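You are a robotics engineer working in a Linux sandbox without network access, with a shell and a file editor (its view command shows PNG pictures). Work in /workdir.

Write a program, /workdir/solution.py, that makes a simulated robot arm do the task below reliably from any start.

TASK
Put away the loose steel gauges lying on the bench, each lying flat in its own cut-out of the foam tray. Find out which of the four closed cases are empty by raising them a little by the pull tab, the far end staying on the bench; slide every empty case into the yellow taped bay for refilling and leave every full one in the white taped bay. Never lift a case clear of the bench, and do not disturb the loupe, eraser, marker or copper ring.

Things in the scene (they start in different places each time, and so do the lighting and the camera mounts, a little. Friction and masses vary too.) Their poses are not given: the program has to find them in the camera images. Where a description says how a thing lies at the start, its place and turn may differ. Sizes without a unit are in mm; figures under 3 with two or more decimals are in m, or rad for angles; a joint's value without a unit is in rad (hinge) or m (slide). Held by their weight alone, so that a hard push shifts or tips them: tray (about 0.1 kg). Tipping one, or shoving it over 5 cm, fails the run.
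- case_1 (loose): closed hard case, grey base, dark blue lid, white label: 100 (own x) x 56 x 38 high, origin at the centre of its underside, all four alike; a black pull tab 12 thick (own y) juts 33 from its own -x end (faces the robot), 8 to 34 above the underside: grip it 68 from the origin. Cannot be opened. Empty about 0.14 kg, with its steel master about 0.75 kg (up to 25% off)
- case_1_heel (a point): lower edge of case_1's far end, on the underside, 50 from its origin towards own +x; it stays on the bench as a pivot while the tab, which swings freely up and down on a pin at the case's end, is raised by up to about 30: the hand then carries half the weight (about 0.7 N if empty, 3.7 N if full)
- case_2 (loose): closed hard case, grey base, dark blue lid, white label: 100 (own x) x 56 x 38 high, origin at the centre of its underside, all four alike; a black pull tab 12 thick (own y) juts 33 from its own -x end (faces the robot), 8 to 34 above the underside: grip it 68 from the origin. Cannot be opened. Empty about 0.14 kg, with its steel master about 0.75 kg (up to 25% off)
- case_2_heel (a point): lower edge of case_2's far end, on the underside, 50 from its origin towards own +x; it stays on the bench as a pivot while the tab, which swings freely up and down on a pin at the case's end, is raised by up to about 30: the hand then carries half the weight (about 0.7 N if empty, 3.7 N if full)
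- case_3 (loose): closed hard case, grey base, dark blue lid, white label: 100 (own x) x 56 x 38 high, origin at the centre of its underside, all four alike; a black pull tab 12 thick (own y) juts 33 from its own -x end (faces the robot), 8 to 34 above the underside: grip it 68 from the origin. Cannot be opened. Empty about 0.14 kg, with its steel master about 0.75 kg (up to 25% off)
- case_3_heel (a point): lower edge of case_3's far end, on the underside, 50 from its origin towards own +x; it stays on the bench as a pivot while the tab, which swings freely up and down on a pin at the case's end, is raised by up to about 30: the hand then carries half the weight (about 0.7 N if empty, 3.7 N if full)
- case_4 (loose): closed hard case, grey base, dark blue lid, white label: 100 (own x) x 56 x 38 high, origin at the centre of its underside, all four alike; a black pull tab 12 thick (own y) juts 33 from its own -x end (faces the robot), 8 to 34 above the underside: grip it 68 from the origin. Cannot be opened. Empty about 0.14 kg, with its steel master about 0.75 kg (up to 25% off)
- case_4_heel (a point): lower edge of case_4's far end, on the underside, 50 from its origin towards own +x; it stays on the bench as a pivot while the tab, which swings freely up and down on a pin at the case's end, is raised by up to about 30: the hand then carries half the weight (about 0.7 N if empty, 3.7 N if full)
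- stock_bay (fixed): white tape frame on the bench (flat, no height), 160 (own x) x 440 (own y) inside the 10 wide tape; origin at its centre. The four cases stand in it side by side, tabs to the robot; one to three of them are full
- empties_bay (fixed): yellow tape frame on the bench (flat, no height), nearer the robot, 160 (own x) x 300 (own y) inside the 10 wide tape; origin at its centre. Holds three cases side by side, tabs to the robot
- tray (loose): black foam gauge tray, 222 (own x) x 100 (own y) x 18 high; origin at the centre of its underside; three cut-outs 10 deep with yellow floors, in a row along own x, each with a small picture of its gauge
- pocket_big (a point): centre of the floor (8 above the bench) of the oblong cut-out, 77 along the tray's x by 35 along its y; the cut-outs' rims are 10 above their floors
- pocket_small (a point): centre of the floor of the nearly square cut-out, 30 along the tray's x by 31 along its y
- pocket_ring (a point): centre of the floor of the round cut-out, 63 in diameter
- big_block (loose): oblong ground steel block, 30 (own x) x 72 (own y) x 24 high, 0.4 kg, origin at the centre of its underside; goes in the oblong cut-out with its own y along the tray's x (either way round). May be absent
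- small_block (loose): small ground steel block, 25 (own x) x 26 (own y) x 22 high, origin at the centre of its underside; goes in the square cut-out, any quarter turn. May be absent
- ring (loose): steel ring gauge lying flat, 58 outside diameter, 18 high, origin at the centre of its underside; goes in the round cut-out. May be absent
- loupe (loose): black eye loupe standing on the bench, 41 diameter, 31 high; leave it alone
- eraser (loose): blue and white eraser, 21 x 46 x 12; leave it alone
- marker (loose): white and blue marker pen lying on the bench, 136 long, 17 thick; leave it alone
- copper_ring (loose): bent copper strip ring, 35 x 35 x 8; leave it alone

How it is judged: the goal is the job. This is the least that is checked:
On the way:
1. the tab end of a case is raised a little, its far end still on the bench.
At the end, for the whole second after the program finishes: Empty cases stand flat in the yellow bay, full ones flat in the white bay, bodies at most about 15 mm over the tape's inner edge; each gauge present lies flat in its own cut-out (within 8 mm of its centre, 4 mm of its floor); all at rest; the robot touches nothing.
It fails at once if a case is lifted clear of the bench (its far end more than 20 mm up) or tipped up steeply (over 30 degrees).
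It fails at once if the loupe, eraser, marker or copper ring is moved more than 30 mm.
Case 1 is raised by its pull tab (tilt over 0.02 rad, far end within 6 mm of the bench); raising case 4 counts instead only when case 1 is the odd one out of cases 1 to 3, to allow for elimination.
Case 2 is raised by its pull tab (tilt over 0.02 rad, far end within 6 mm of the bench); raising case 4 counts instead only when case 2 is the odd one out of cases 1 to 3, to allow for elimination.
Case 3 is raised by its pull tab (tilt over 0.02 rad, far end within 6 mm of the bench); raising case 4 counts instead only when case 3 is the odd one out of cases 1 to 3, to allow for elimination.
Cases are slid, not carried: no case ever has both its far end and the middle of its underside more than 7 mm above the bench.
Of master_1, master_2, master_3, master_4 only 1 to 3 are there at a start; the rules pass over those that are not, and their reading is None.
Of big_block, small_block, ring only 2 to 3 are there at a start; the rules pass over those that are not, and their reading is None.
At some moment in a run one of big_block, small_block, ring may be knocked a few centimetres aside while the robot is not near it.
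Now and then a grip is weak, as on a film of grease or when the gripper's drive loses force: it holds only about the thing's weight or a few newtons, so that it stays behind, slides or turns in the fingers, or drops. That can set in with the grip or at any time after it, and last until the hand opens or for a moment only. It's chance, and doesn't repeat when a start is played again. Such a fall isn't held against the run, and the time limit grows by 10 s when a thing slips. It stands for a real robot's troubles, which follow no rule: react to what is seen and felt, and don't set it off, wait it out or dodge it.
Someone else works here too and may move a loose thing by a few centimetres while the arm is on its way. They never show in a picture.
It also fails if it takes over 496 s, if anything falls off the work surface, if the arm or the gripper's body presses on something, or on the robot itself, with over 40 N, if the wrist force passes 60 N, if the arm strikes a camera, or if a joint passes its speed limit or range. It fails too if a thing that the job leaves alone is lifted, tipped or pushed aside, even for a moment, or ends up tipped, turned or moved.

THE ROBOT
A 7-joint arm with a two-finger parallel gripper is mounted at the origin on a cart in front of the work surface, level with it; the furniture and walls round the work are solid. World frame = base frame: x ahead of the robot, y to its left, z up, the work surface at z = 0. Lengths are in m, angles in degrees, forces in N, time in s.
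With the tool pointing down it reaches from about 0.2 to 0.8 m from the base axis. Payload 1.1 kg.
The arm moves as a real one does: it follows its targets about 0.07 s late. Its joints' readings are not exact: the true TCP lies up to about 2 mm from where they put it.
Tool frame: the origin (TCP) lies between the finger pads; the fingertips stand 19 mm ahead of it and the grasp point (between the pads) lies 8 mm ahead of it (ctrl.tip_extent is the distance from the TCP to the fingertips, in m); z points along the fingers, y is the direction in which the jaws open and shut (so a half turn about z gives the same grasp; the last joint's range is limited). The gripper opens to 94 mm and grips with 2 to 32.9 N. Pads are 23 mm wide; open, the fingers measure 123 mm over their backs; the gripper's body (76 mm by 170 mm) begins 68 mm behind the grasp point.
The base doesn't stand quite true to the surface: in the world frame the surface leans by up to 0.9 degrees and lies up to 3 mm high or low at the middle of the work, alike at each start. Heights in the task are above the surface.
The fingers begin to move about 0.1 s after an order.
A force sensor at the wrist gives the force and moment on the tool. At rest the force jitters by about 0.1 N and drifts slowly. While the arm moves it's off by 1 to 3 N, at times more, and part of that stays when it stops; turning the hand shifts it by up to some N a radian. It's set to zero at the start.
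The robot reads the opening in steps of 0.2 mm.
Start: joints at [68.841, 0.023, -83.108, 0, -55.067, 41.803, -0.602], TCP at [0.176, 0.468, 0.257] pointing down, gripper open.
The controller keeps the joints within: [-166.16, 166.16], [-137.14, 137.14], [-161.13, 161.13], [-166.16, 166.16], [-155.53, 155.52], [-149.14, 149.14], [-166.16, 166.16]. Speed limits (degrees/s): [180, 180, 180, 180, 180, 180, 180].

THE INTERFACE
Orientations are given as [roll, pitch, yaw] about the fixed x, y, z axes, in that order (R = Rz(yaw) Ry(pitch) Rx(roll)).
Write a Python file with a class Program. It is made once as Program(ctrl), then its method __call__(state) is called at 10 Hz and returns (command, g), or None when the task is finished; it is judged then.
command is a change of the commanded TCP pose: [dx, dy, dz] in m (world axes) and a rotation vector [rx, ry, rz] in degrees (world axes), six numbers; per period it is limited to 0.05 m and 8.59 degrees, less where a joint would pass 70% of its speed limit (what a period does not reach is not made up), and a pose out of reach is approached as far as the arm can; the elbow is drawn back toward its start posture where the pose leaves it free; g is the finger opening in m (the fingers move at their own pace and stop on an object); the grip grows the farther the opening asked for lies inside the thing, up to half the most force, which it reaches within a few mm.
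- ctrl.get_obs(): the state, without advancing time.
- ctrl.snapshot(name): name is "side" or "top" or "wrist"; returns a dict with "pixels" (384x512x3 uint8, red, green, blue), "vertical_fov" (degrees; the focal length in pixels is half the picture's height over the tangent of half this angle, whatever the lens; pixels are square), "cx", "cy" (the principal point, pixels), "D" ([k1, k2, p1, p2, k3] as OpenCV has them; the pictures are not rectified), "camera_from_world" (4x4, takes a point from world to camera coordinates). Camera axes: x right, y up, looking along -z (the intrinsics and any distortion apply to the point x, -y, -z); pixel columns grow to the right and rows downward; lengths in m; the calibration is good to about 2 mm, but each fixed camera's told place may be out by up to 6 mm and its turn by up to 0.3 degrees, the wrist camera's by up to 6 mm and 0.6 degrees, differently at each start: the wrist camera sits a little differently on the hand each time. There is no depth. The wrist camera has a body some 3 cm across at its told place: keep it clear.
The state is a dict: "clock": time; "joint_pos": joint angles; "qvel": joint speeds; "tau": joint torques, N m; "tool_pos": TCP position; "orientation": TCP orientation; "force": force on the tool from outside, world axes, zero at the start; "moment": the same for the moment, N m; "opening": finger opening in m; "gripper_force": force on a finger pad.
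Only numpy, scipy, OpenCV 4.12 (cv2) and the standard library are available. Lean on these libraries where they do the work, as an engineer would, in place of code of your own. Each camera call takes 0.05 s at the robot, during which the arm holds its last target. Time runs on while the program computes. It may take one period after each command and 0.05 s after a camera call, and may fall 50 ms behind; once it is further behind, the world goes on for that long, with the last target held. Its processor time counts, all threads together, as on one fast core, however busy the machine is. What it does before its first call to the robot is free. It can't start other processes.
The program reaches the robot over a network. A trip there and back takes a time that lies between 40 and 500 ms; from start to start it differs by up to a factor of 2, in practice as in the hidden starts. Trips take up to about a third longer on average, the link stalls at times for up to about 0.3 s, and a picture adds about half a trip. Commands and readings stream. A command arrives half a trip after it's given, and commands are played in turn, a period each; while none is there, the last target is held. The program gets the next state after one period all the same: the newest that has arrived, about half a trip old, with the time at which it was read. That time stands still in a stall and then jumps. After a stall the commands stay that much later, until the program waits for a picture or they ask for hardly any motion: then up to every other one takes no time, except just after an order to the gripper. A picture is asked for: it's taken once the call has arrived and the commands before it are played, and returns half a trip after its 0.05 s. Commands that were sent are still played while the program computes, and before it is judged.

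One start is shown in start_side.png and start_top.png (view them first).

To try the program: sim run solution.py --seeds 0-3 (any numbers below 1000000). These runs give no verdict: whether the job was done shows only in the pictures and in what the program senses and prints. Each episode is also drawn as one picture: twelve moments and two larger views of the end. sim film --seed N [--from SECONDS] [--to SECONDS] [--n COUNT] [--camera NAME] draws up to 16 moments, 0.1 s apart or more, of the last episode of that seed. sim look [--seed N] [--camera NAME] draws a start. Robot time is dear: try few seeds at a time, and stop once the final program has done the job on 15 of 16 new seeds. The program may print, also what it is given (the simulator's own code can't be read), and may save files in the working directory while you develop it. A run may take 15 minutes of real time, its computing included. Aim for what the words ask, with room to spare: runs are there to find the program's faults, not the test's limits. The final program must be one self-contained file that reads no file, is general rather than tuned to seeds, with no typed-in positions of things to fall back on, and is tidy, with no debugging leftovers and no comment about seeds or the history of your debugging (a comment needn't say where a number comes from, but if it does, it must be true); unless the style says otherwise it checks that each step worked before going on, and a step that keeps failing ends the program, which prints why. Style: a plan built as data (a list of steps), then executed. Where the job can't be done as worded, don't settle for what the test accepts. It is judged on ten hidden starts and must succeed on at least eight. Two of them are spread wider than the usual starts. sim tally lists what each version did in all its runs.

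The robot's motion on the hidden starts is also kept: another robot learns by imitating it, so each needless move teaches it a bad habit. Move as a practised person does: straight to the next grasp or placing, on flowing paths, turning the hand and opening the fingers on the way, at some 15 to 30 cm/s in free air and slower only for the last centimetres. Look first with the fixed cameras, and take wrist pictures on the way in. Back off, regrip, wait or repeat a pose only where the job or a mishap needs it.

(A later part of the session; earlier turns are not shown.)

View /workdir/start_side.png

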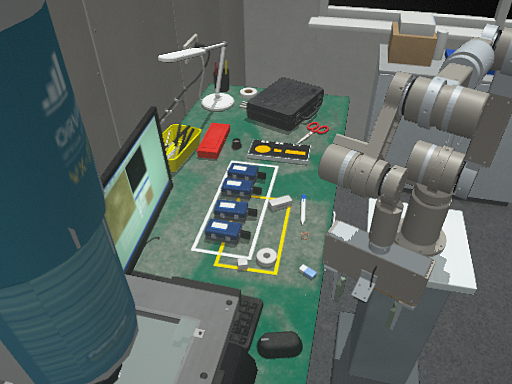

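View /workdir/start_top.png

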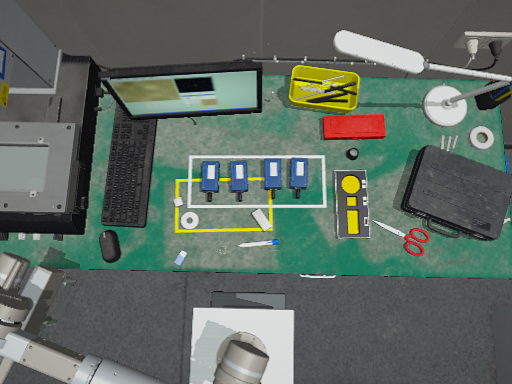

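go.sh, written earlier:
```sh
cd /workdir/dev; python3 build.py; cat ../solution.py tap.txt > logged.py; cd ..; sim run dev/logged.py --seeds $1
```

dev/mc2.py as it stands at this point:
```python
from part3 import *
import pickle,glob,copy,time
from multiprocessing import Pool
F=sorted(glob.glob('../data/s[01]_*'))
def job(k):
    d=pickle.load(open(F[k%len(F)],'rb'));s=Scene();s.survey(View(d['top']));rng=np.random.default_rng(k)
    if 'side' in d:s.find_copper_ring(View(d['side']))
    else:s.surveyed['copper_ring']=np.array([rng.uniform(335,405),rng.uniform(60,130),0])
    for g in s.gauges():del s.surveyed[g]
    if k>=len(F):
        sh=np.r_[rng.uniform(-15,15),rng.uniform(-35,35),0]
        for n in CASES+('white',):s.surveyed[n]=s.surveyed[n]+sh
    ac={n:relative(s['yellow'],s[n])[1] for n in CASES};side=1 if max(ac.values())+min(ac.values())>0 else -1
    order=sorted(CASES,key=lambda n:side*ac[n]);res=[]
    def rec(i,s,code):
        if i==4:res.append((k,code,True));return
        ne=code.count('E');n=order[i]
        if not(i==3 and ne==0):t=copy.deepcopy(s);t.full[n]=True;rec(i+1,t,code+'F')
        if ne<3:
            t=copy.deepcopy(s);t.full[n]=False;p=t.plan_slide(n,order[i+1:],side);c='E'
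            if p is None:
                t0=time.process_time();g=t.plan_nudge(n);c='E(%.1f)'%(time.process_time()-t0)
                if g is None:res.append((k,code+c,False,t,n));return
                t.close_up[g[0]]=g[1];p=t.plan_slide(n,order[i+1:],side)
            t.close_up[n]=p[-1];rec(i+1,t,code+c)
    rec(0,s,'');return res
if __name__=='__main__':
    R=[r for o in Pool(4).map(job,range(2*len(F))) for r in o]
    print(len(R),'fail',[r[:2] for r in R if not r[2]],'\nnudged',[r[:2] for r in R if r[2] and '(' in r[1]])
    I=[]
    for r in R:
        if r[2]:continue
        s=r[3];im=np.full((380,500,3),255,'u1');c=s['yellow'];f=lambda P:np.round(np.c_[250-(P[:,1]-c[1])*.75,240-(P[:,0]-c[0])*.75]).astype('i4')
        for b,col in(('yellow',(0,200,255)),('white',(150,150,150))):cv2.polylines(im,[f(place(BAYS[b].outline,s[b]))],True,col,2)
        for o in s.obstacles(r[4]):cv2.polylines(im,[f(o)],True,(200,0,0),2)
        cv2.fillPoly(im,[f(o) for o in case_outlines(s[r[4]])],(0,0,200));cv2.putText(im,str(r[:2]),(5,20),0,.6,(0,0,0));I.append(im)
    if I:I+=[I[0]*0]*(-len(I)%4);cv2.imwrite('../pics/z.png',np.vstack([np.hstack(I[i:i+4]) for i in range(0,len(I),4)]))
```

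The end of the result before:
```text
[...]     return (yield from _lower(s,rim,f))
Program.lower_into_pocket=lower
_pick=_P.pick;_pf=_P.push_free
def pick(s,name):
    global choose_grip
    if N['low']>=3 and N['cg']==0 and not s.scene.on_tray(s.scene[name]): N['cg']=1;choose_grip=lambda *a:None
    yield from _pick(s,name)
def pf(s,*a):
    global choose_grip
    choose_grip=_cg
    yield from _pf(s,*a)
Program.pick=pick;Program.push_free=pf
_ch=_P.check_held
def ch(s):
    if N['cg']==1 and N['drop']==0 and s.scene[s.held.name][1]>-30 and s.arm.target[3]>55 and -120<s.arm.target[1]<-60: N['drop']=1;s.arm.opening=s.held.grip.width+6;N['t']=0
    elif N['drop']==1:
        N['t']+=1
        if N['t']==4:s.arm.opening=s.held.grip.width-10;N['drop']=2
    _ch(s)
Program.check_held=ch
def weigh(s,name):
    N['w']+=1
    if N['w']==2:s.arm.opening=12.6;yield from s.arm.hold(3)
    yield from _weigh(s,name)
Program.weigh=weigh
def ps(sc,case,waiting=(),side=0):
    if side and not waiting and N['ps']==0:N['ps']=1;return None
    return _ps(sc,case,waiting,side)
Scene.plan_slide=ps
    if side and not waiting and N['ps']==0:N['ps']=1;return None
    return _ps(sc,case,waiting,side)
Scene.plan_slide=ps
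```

```bash
cd /workdir/dev; bash go.sh 111,234,246 2>&1 || true; cat > corner.txt <<'EOF'

_cg=choose_grip;_pd=_P.put_down;DONE=set()
def choose_grip(g,*a):
    n=[k for k in GAUGES if GAUGES[k] is g][0]
    if n!='ring' and n not in DONE:
        g=Gauge(g.shape,[x for x in g.grips if x.by_corners],g.tip_height,g.pocket,g.floor)
    return _cg(g,*a)
def pd(s):
    print('put down',s.held,s.arm.gap());DONE.add(s.held.name);yield from _pd(s)
Program.put_down=pd
EOF
cat logged.py corner.txt > inj.py; cd ..; sim run dev/inj.py --seeds 215
```

```bash
cd /workdir/dev; python3 - <<'EOF'
s=open('mc2.py').read()
s=s.replace("F=sorted(glob.glob('../data/s[01]_*'))","F=[l for l in pickle.load(open('../data/lay2.pkl','rb')) if l[0]>100]")
s=s.replace("d=pickle.load(open(F[k%len(F)],'rb'));s=Scene();s.survey(View(d['top']));","d={};s=Scene();s.surveyed=dict(F[k][1]);")
s=s.replace("Pool(4).map(job,range(2*len(F)))","Pool(8).map(job,range(len(F)))").replace("    if I:I+=","    I=I[:16]\n    if I:I+=")
open('mc4.py','w').write(s)
EOF
time OMP_NUM_THREADS=1 OPENBLAS_NUM_THREADS=1 python3 mc4.py
```

```text
seed 111: ran (77.23 s, 0.76 s of it while the program computed)
  peaks (forces smoothed over 0.04 s; joint_speed as a share of its limit): {'wrist_N': 5.26, 'joint_speed': 0.42}; upsets: ['big_block knocked at 16.5 s']
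  printed:
    /workdir/data/r_1799226301168080661.pkl
    case_4 loads the hand with 3.0 N: full
    case_3 loads the hand with 3.4 N: full
    case_2 loads the hand with 1.4 N: empty
    case_1 loads the hand with 3.9 N: full
    Done. Stowed: big_block, ring, small_block. Empty: case_2.
    end 67.7
    big_block in pocket [-1.3 -2.4] top [-1.5 -2.7] base 4/8/12/18 [0.8  1.   0.81 0.51]
    ring in pocket [ 0.  -0.1] top [-0.2  1.1] base 4/8/12/18 [0.66 0.85 0.87 0.51]
    small_block in pocket [-0.9  0.2] top [-0.7  0.2] base 4/8/12/18 [0.85 0.92 0.89 0.68]
seed 234: ran (79.16 s, 1.21 s of it while the program computed)
  peaks (forces smoothed over 0.04 s; joint_speed as a share of its limit): {'wrist_N': 5.06, 'joint_speed': 0.4}; upsets: ['big_block was moved 15 mm at 3.8 s', 'small_block knocked at 39.4 s']
  printed:
    /workdir/data/r_1799226301166271368.pkl
    case_1 loads the hand with 3.9 N: full
    case_2 loads the hand with 0.9 N: empty
    case_3 loads the hand with 1.3 N: empty
    case_4 loads the hand with 1.0 N: empty
    Done. Stowed: big_block, ring, small_block. Empty: case_2, case_3, case_4.
    end 70.3
    big_block in pocket [-1.2  0.6] top [-1.   0.1] base 4/8/12/18 [0.76 0.98 0.86 0.57]
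    ring in pocket [-0.4  0.5] top [-0.7  0.9] base 4/8/12/18 [0.64 0.81 0.89 0.52]
    small_block in pocket [1.9 1.1] top [2.  0.1] base 4/8/12/18 [0.86 0.93 0.91 0.71]
seed 246: ran (79.11 s, 1.02 s of it while the program computed)
  peaks (forces smoothed over 0.04 s; joint_speed as a share of its limit): {'wrist_N': 5.12, 'joint_speed': 0.4}; upsets: ['ring knocked at 45.4 s']
  printed:
    /workdir/data/r_1799226301214473585.pkl
    29.5 s, stow ring: the ring slipped out of the fingers
    case_1 loads the hand with 3.5 N: full
    case_2 loads the hand with 0.9 N: empty
    case_3 loads the hand with 0.9 N: empty
    case_4 loads the hand with 1.1 N: empty
    Done. Stowed: big_block, ring, small_block. Empty: case_2, case_3, case_4.
    end 70.3
    big_block in pocket [-0.1  0.8] top [-0.2 -0.8] base 4/8/12/18 [0.79 0.98 0.83 0.56]
    ring in pocket [0.9 2.8] top [1.9 2.3] base 4/8/12/18 [0.88 0.88 0.7  0.56]
    small_block in pocket [-1.3 -0.6] top [-0.6 -0.8] base 4/8/12/18 [0.9  0.92 0.87 0.87]
seed 111 drawn, picture: /workdir/pics/film_70_111.png
seed 234 drawn, picture: /workdir/pics/film_70_234.png
seed 246 drawn, picture: /workdir/pics/film_70_246.png
3 run
seed 215: ran (67.94 s, 0.9 s of it while the program computed)
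  peaks (forces smoothed over 0.04 s; joint_speed as a share of its limit): {'wrist_N': 4.3, 'joint_speed': 0.32}; upsets: ['tray was moved 25 mm at 8.7 s', 'small_block knocked at 59.2 s']
  printed:
    /workdir/data/r_1799226468722802115.pkl
    put down Held(name='small_block', grip=Grip(angle=330, width=35, shift=0, lengthwise=False, by_corners=True), askew=True) 53.064
    case_1 loads the hand with 3.4 N: full
    case_2 loads the hand with 2.8 N: full
    case_3 loads the hand with 1.0 N: empty
    case_4 loads the hand with 3.4 N: full
    Done. Stowed: ring, small_block. Empty: case_3.
    end 60.5
    ring in pocket [-0.3  1. ] top [0.1 1.4] base 4/8/12/18 [0.69 0.92 0.9  0.54]
    small_block in pocket [-0.9 -2.4] top [-0.5 -1.9] base 4/8/12/18 [0.91 0.96 0.88 0.64]
seed 215 drawn, picture: /workdir/pics/film_71_215.png
1 run
```

```text
1974 fail [(18, 'EFEE(2.7)'), (35, 'EFEE(1.7)'), (48, 'EFEE(1.7)'), (78, 'EFEE(2.0)')] 
nudged [(0, 'EEE(0.2)F'), (35, 'EEFE(0.6)'), (48, 'EEFE(0.1)'), (69, 'EEFE(0.1)'), (78, 'EEFE(0.1)')]

real	0m59.939s
user	3m28.343s
sys	0m23.691s
```

```bash
cd /workdir; awk 'length>120{print FNR": "length}' solution.py; md5sum solution.py; sim run solution.py --seeds 112-115; sim run solution.py --seeds 116-119
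```

```text
255a45cafbe9f4f9ecf055698a326fe4  solution.py
seed 112: ran (66.43 s, 0.9 s of it while the program computed)
  peaks (forces smoothed over 0.04 s; joint_speed as a share of its limit): {'wrist_N': 5.16, 'joint_speed': 0.27}; upsets: ['big_block knocked at 57.4 s']
  printed:
    case_1 loads the hand with 3.4 N: full
    case_2 loads the hand with 3.4 N: full
    case_3 loads the hand with 1.3 N: empty
    case_4 loads the hand with 1.1 N: empty
    Done. Stowed: big_block, ring, small_block. Empty: case_3, case_4.
seed 113: ran (60.38 s, 0.48 s of it while the program computed)
  peaks (forces smoothed over 0.04 s; joint_speed as a share of its limit): {'wrist_N': 7.59, 'joint_speed': 0.22}
  printed:
    case_1 loads the hand with 1.2 N: empty
    case_2 loads the hand with 1.1 N: empty
    case_3 loads the hand with 1.5 N: empty
    case_4 loads the hand with 3.6 N: full
    Done. Stowed: ring, small_block. Empty: case_1, case_2, case_3.
seed 114: ran (66.08 s, 0.97 s of it while the program computed)
  peaks (forces smoothed over 0.04 s; joint_speed as a share of its limit): {'wrist_N': 5.14, 'joint_speed': 0.39}; upsets: ['big_block knocked at 10.1 s']
  printed:
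    case_1 loads the hand with 0.9 N: empty
    case_2 loads the hand with 0.5 N: empty
    case_3 loads the hand with 3.5 N: full
    case_4 loads the hand with 0.8 N: empty
    Done. Stowed: big_block, ring. Empty: case_1, case_2, case_4.
seed 115: ran (57.17 s, 0.74 s of it while the program computed)
  peaks (forces smoothed over 0.04 s; joint_speed as a share of its limit): {'wrist_N': 5.12, 'joint_speed': 0.36}; upsets: ['big_block knocked at 36.5 s']
  printed:
    case_4 loads the hand with 1.4 N: empty
    case_3 loads the hand with 0.9 N: empty
    case_2 loads the hand with 3.7 N: full
    case_1 loads the hand with 4.1 N: full
    Done. Stowed: big_block, ring. Empty: case_3, case_4.
seed 112 drawn, picture: /workdir/pics/film_75_112.png
seed 113 drawn, picture: /workdir/pics/film_75_113.png
seed 114 drawn, picture: /workdir/pics/film_75_114.png
seed 115 drawn, picture: /workdir/pics/film_75_115.png
4 run
seed 116: ran (76.23 s, 0.66 s of it while the program computed)
  peaks (forces smoothed over 0.04 s; joint_speed as a share of its limit): {'wrist_N': 5.19, 'joint_speed': 0.25}; upsets: ['small_block knocked at 50.4 s']
  printed:
    case_1 loads the hand with 0.9 N: empty
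    case_2 loads the hand with 1.0 N: empty
    case_3 loads the hand with 1.2 N: empty
    case_4 loads the hand with 3.3 N: full
    Done. Stowed: big_block, ring, small_block. Empty: case_1, case_2, case_3.
seed 117: ran (60.48 s, 0.69 s of it while the program computed)
  peaks (forces smoothed over 0.04 s; joint_speed as a share of its limit): {'wrist_N': 6.52, 'joint_speed': 0.21}; upsets: ['tray was moved 29 mm at 8.7 s', 'small_block knocked at 56.3 s']
  printed:
    case_1 loads the hand with 1.2 N: empty
    case_2 loads the hand with 3.8 N: full
    case_3 loads the hand with 4.0 N: full
    case_4 loads the hand with 3.5 N: full
    Done. Stowed: ring, small_block. Empty: case_1.
seed 118: ran (64.03 s, 0.65 s of it while the program computed)
  peaks (forces smoothed over 0.04 s; joint_speed as a share of its limit): {'wrist_N': 5.11, 'joint_speed': 0.4}; upsets: ['big_block was moved 15 mm at 8.1 s', 'small_block knocked at 25.1 s']
  printed:
    case_4 loads the hand with 3.8 N: full
    case_3 loads the hand with 1.2 N: empty
    case_2 loads the hand with 3.9 N: full
    case_1 loads the hand with 3.3 N: full
    Done. Stowed: big_block, ring, small_block. Empty: case_3.
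seed 119: ran (76.83 s, 0.75 s of it while the program computed)
  peaks (forces smoothed over 0.04 s; joint_speed as a share of its limit): {'wrist_N': 5.12, 'joint_speed': 0.44}; upsets: ['big_block was moved 27 mm at 6.2 s', 'small_block knocked at 41.6 s']
  printed:
    case_1 loads the hand with 1.2 N: empty
    case_2 loads the hand with 3.2 N: full
    case_3 loads the hand with 1.5 N: empty
    case_4 loads the hand with 3.2 N: full
    Done. Stowed: big_block, ring, small_block. Empty: case_1, case_3.
seed 116 drawn, picture: /workdir/pics/film_79_116.png
seed 117 drawn, picture: /workdir/pics/film_79_117.png
seed 118 drawn, picture: /workdir/pics/film_79_118.png
seed 119 drawn, picture: /workdir/pics/film_79_119.png
4 run
```

```bash
cd /workdir; cat > dev/mont.py <<'EOF'
import cv2,glob,subprocess,sys,numpy as np
T=[]
for s in sys.argv[1:]:
    p=subprocess.run(['sim','look','--seed',s,'--camera','top'],capture_output=True,text=True).stdout.split()[-1]
    a=cv2.imread(p);f=sorted(glob.glob('/workdir/pics/film_*_%s.png'%s),key=lambda n:int(n.split('_')[1]))[-1]
    b=cv2.resize(cv2.imread(f)[675:,600:],(512,384),interpolation=cv2.INTER_AREA)
    im=np.hstack([cv2.resize(x[115:300,135:415],None,fx=1.55,fy=1.55,interpolation=cv2.INTER_CUBIC) for x in (a,b)]);cv2.putText(im,s,(3,18),0,.7,(0,255,255),2);T.append(im)
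cv2.imwrite('/workdir/pics/z.png',np.vstack([np.hstack(T[i:i+2]) for i in range(0,len(T),2)]))
EOF
python3 dev/mont.py 112 113 114 115 116 117 118 119
```

View /workdir/pics/z.png

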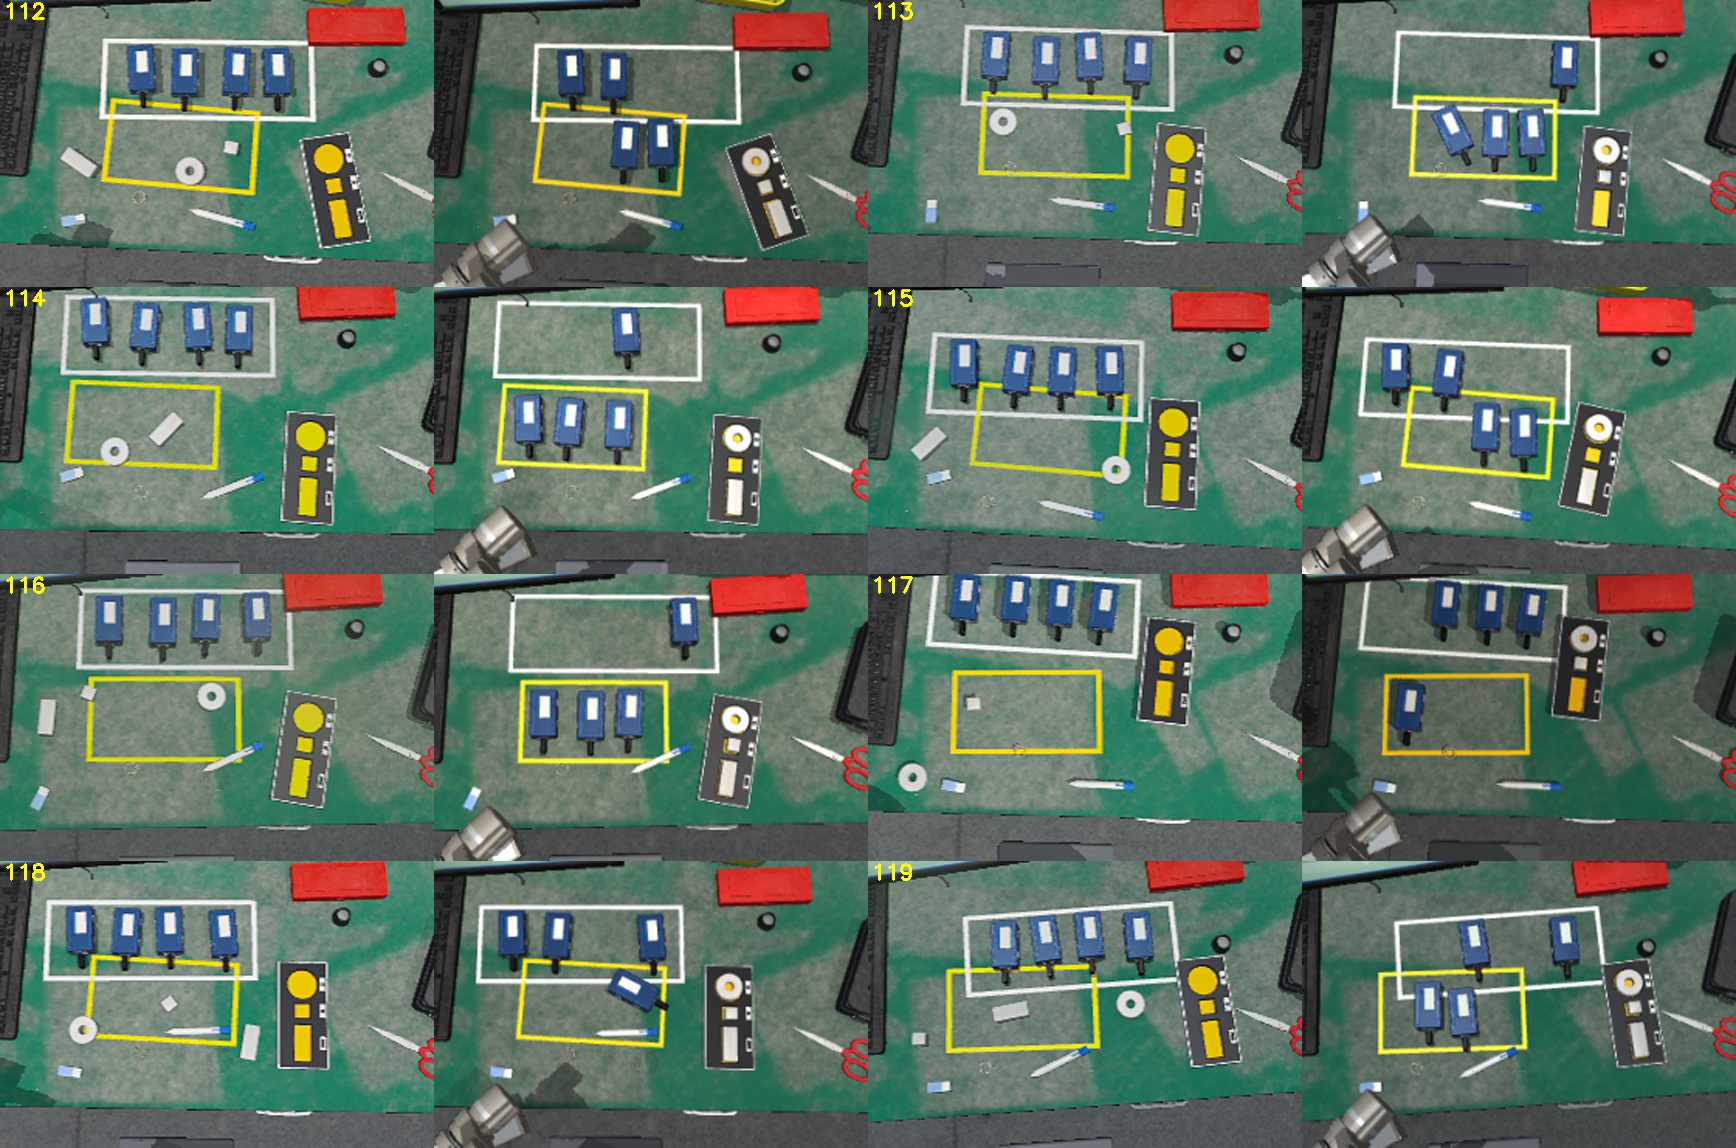

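```bash
cd /workdir; sim run solution.py --seeds 120-123; sim run solution.py --seeds 124-127; python3 dev/mont.py 120 121 122 123 124 125 126 127
```

View /workdir/pics/z.png

```text
seed 120: ran (69.46 s, 0.93 s of it while the program computed)
  peaks (forces smoothed over 0.04 s; joint_speed as a share of its limit): {'wrist_N': 5.13, 'joint_speed': 0.21}
  printed:
    8.5 s, stow big_block: the big_block slipped out of the fingers
    case_1 loads the hand with 4.0 N: full
    case_2 loads the hand with 0.6 N: empty
    case_3 loads the hand with 1.0 N: empty
    case_4 loads the hand with 4.1 N: full
    Done. Stowed: big_block, small_block. Empty: case_2, case_3.
seed 121: ran (59.73 s, 0.87 s of it while the program computed)
  peaks (forces smoothed over 0.04 s; joint_speed as a share of its limit): {'wrist_N': 5.19, 'joint_speed': 0.22}; upsets: ['big_block was moved 15 mm at 4.2 s']
  printed:
    case_4 loads the hand with 1.0 N: empty
    case_3 loads the hand with 0.7 N: empty
    case_2 loads the hand with 0.8 N: empty
    case_1 loads the hand with 3.7 N: full
    Done. Stowed: big_block, small_block. Empty: case_2, case_3, case_4.
seed 122: ran (71.5 s, 0.98 s of it while the program computed)
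  peaks (forces smoothed over 0.04 s; joint_speed as a share of its limit): {'wrist_N': 5.12, 'joint_speed': 0.38}; upsets: ['big_block was moved 25 mm at 8.9 s', 'ring knocked at 40.2 s']
  printed:
    case_1 loads the hand with 3.9 N: full
    case_2 loads the hand with 1.2 N: empty
    case_3 loads the hand with 3.6 N: full
    case_4 loads the hand with 3.7 N: full
    Done. Stowed: big_block, ring, small_block. Empty: case_2.
seed 123: ran (58.41 s, 1.22 s of it while the program computed)
  peaks (forces smoothed over 0.04 s; joint_speed as a share of its limit): {'wrist_N': 5.15, 'joint_speed': 0.36}; upsets: ['big_block was moved 18 mm at 3.5 s']
  printed:
    7.5 s, stow big_block: the big_block slipped out of the fingers
    case_1 loads the hand with 3.6 N: full
    case_2 loads the hand with 3.6 N: full
    case_3 loads the hand with 3.2 N: full
    case_4 loads the hand with 1.1 N: empty
    Done. Stowed: big_block, small_block. Empty: case_4.
seed 120 drawn, picture: /workdir/pics/film_83_120.png
seed 121 drawn, picture: /workdir/pics/film_83_121.png
seed 122 drawn, picture: /workdir/pics/film_83_122.png
seed 123 drawn, picture: /workdir/pics/film_83_123.png
4 run
seed 124: ran (66.0 s, 0.53 s of it while the program computed)
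  peaks (forces smoothed over 0.04 s; joint_speed as a share of its limit): {'wrist_N': 5.33, 'joint_speed': 0.29}; upsets: ['ring knocked at 27.4 s']
  printed:
    case_4 loads the hand with 3.4 N: full
    case_3 loads the hand with 3.6 N: full
    case_2 loads the hand with 3.9 N: full
    case_1 loads the hand with 0.8 N: empty
    Done. Stowed: big_block, ring, small_block. Empty: case_1.
seed 125: ran (55.17 s, 0.72 s of it while the program computed)
  peaks (forces smoothed over 0.04 s; joint_speed as a share of its limit): {'wrist_N': 5.31, 'joint_speed': 0.4}; upsets: ['big_block was moved 32 mm at 7.6 s']
  printed:
    case_4 loads the hand with 3.8 N: full
    case_3 loads the hand with 3.1 N: full
    case_2 loads the hand with 0.7 N: empty
    case_1 loads the hand with 3.2 N: full
    Done. Stowed: big_block, small_block. Empty: case_2.
seed 126: ran (57.31 s, 0.65 s of it while the program computed)
  peaks (forces smoothed over 0.04 s; joint_speed as a share of its limit): {'wrist_N': 4.76, 'joint_speed': 0.26}; upsets: ['tray was moved 18 mm at 9.2 s', 'small_block knocked at 26.1 s']
  printed:
    case_1 loads the hand with 3.7 N: full
    case_2 loads the hand with 4.4 N: full
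    case_3 loads the hand with 3.3 N: full
    case_4 loads the hand with 1.2 N: empty
    Done. Stowed: ring, small_block. Empty: case_4.
seed 127: ran (53.85 s, 0.78 s of it while the program computed)
  peaks (forces smoothed over 0.04 s; joint_speed as a share of its limit): {'wrist_N': 5.1, 'joint_speed': 0.21}; upsets: ['ring knocked at 31.7 s']
  printed:
    case_4 loads the hand with 3.2 N: full
    case_3 loads the hand with 3.7 N: full
    case_2 loads the hand with 1.1 N: empty
    case_1 loads the hand with 1.1 N: empty
    Done. Stowed: big_block, ring. Empty: case_1, case_2.
seed 124 drawn, picture: /workdir/pics/film_87_124.png
seed 125 drawn, picture: /workdir/pics/film_87_125.png
seed 126 drawn, picture: /workdir/pics/film_87_126.png
seed 127 drawn, picture: /workdir/pics/film_87_127.png
4 run
```

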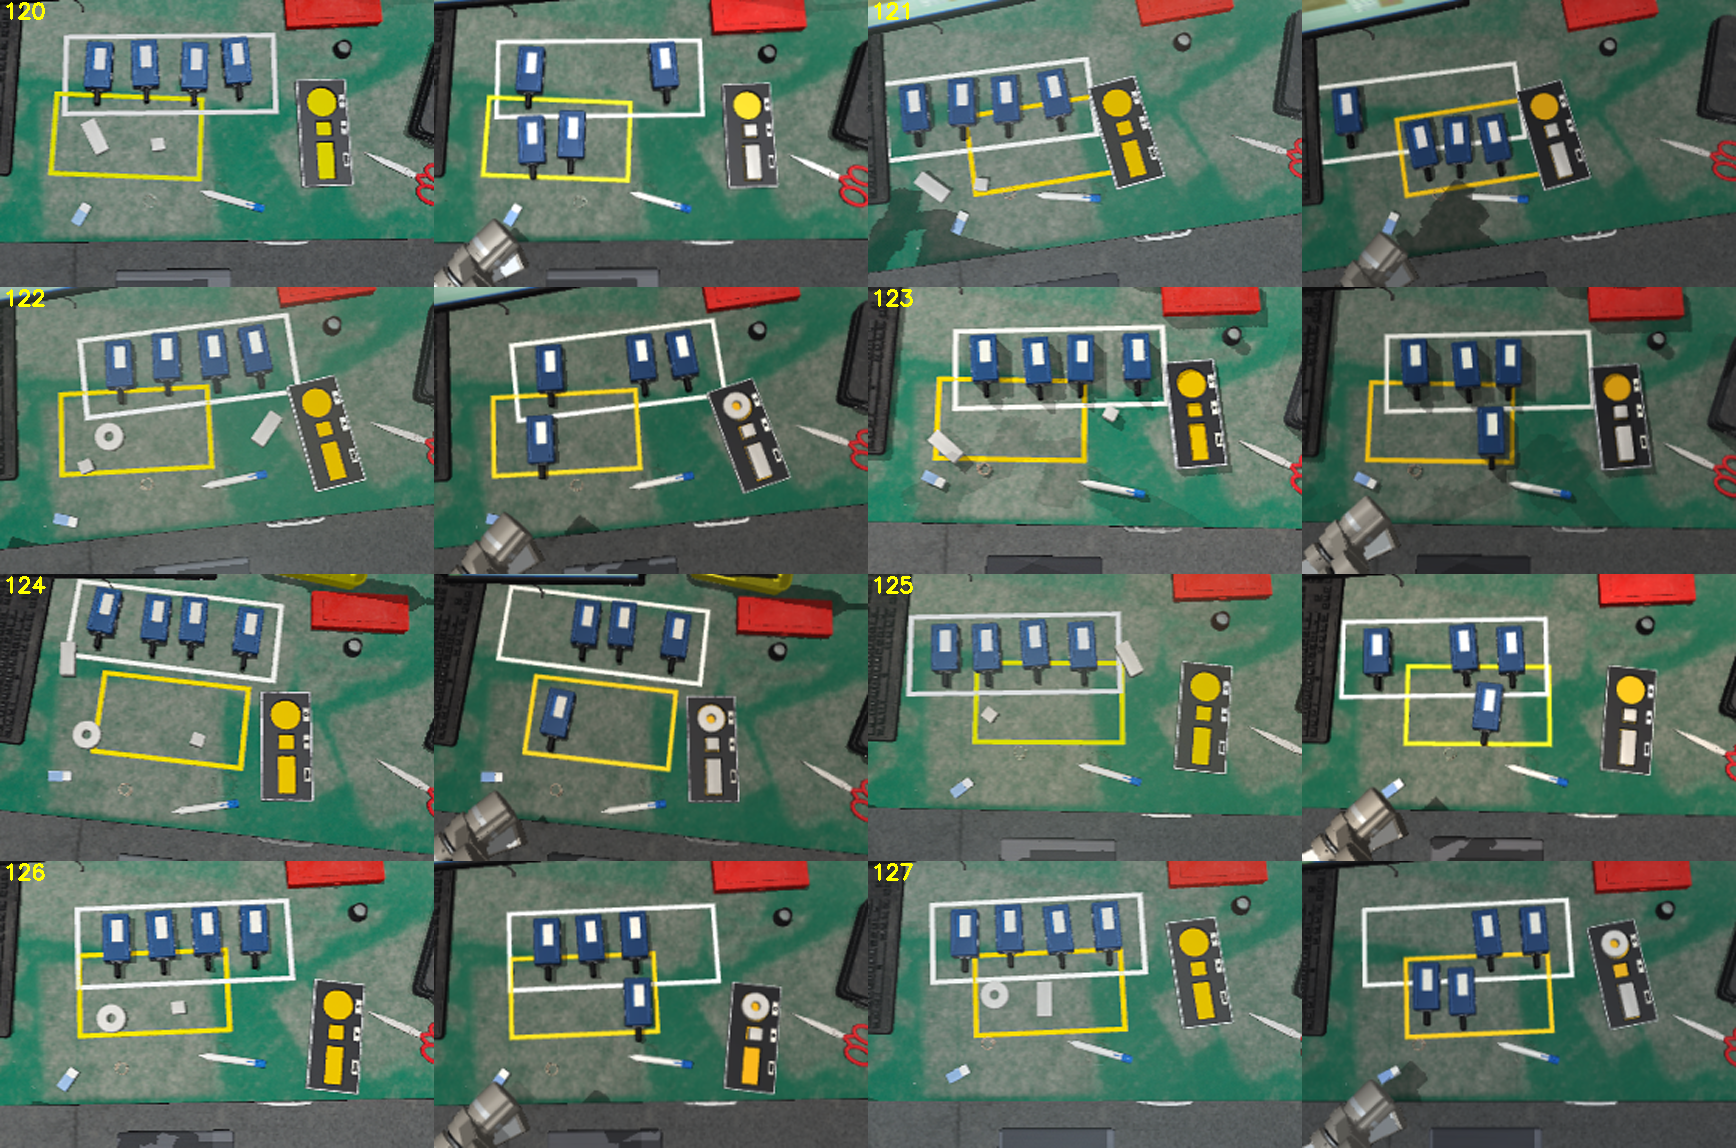

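```bash
cd /workdir; md5sum solution.py; wc -l solution.py; grep -n -i "seed\|debug\|open(\"\|pickle\|TODO" solution.py; sim tally | tail -30
```

```text
255a45cafbe9f4f9ecf055698a326fe4  solution.py
1312 solution.py
versions 1-4: 35 runs
version 5, dev/logged.py: 1 runs, on seeds 0; peak wrist force 36 N, highest fall 1 mm, largest shift of a thing to be left alone 2 mm
version 6, dev/logged.py: 4 runs, on seeds 1-4; peak wrist force 20 N, highest fall 0 mm, largest shift of a thing to be left alone 1 mm
version 7, dev/logged.py: 6 runs, on seeds 2-3,5-8; peak wrist force 8 N, highest fall 0 mm, largest shift of a thing to be left alone 79 mm
version 8, dev/logged.py: 4 runs, on seeds 29-32; peak wrist force 22 N, highest fall 0 mm, largest shift of a thing to be left alone 2 mm
version 9, dev/inj.py: 2 runs, on seeds 3-4; peak wrist force 18 N, highest fall 15 mm, largest shift of a thing to be left alone 10 mm
version 10, dev/inj.py: 2 runs, on seeds 3-4; peak wrist force 20 N, highest fall 28 mm, largest shift of a thing to be left alone 12 mm
version 11, solution.py: 4 runs, on seeds 100-103; peak wrist force 5 N, highest fall 0 mm, largest shift of a thing to be left alone 2 mm
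version 12, dev/logged.py: 1 runs, on seeds 100; peak wrist force 4 N, highest fall 0 mm, largest shift of a thing to be left alone 1 mm
version 13, solution.py: 8 runs, on seeds 104-111; peak wrist force 5 N, highest fall 0 mm, largest shift of a thing to be left alone 1 mm
version 14, dev/logged.py: 3 runs, on seeds 111,234,246; peak wrist force 5 N, highest fall 0 mm, largest shift of a thing to be left alone 1 mm
version 15, dev/inj.py: 1 runs, on seeds 215; peak wrist force 4 N, highest fall 1 mm, largest shift of a thing to be left alone 1 mm
version 16, solution.py as it stands: 16 runs, on seeds 112-127; peak wrist force 8 N, highest fall 1 mm, largest shift of a thing to be left alone 2 mm
```

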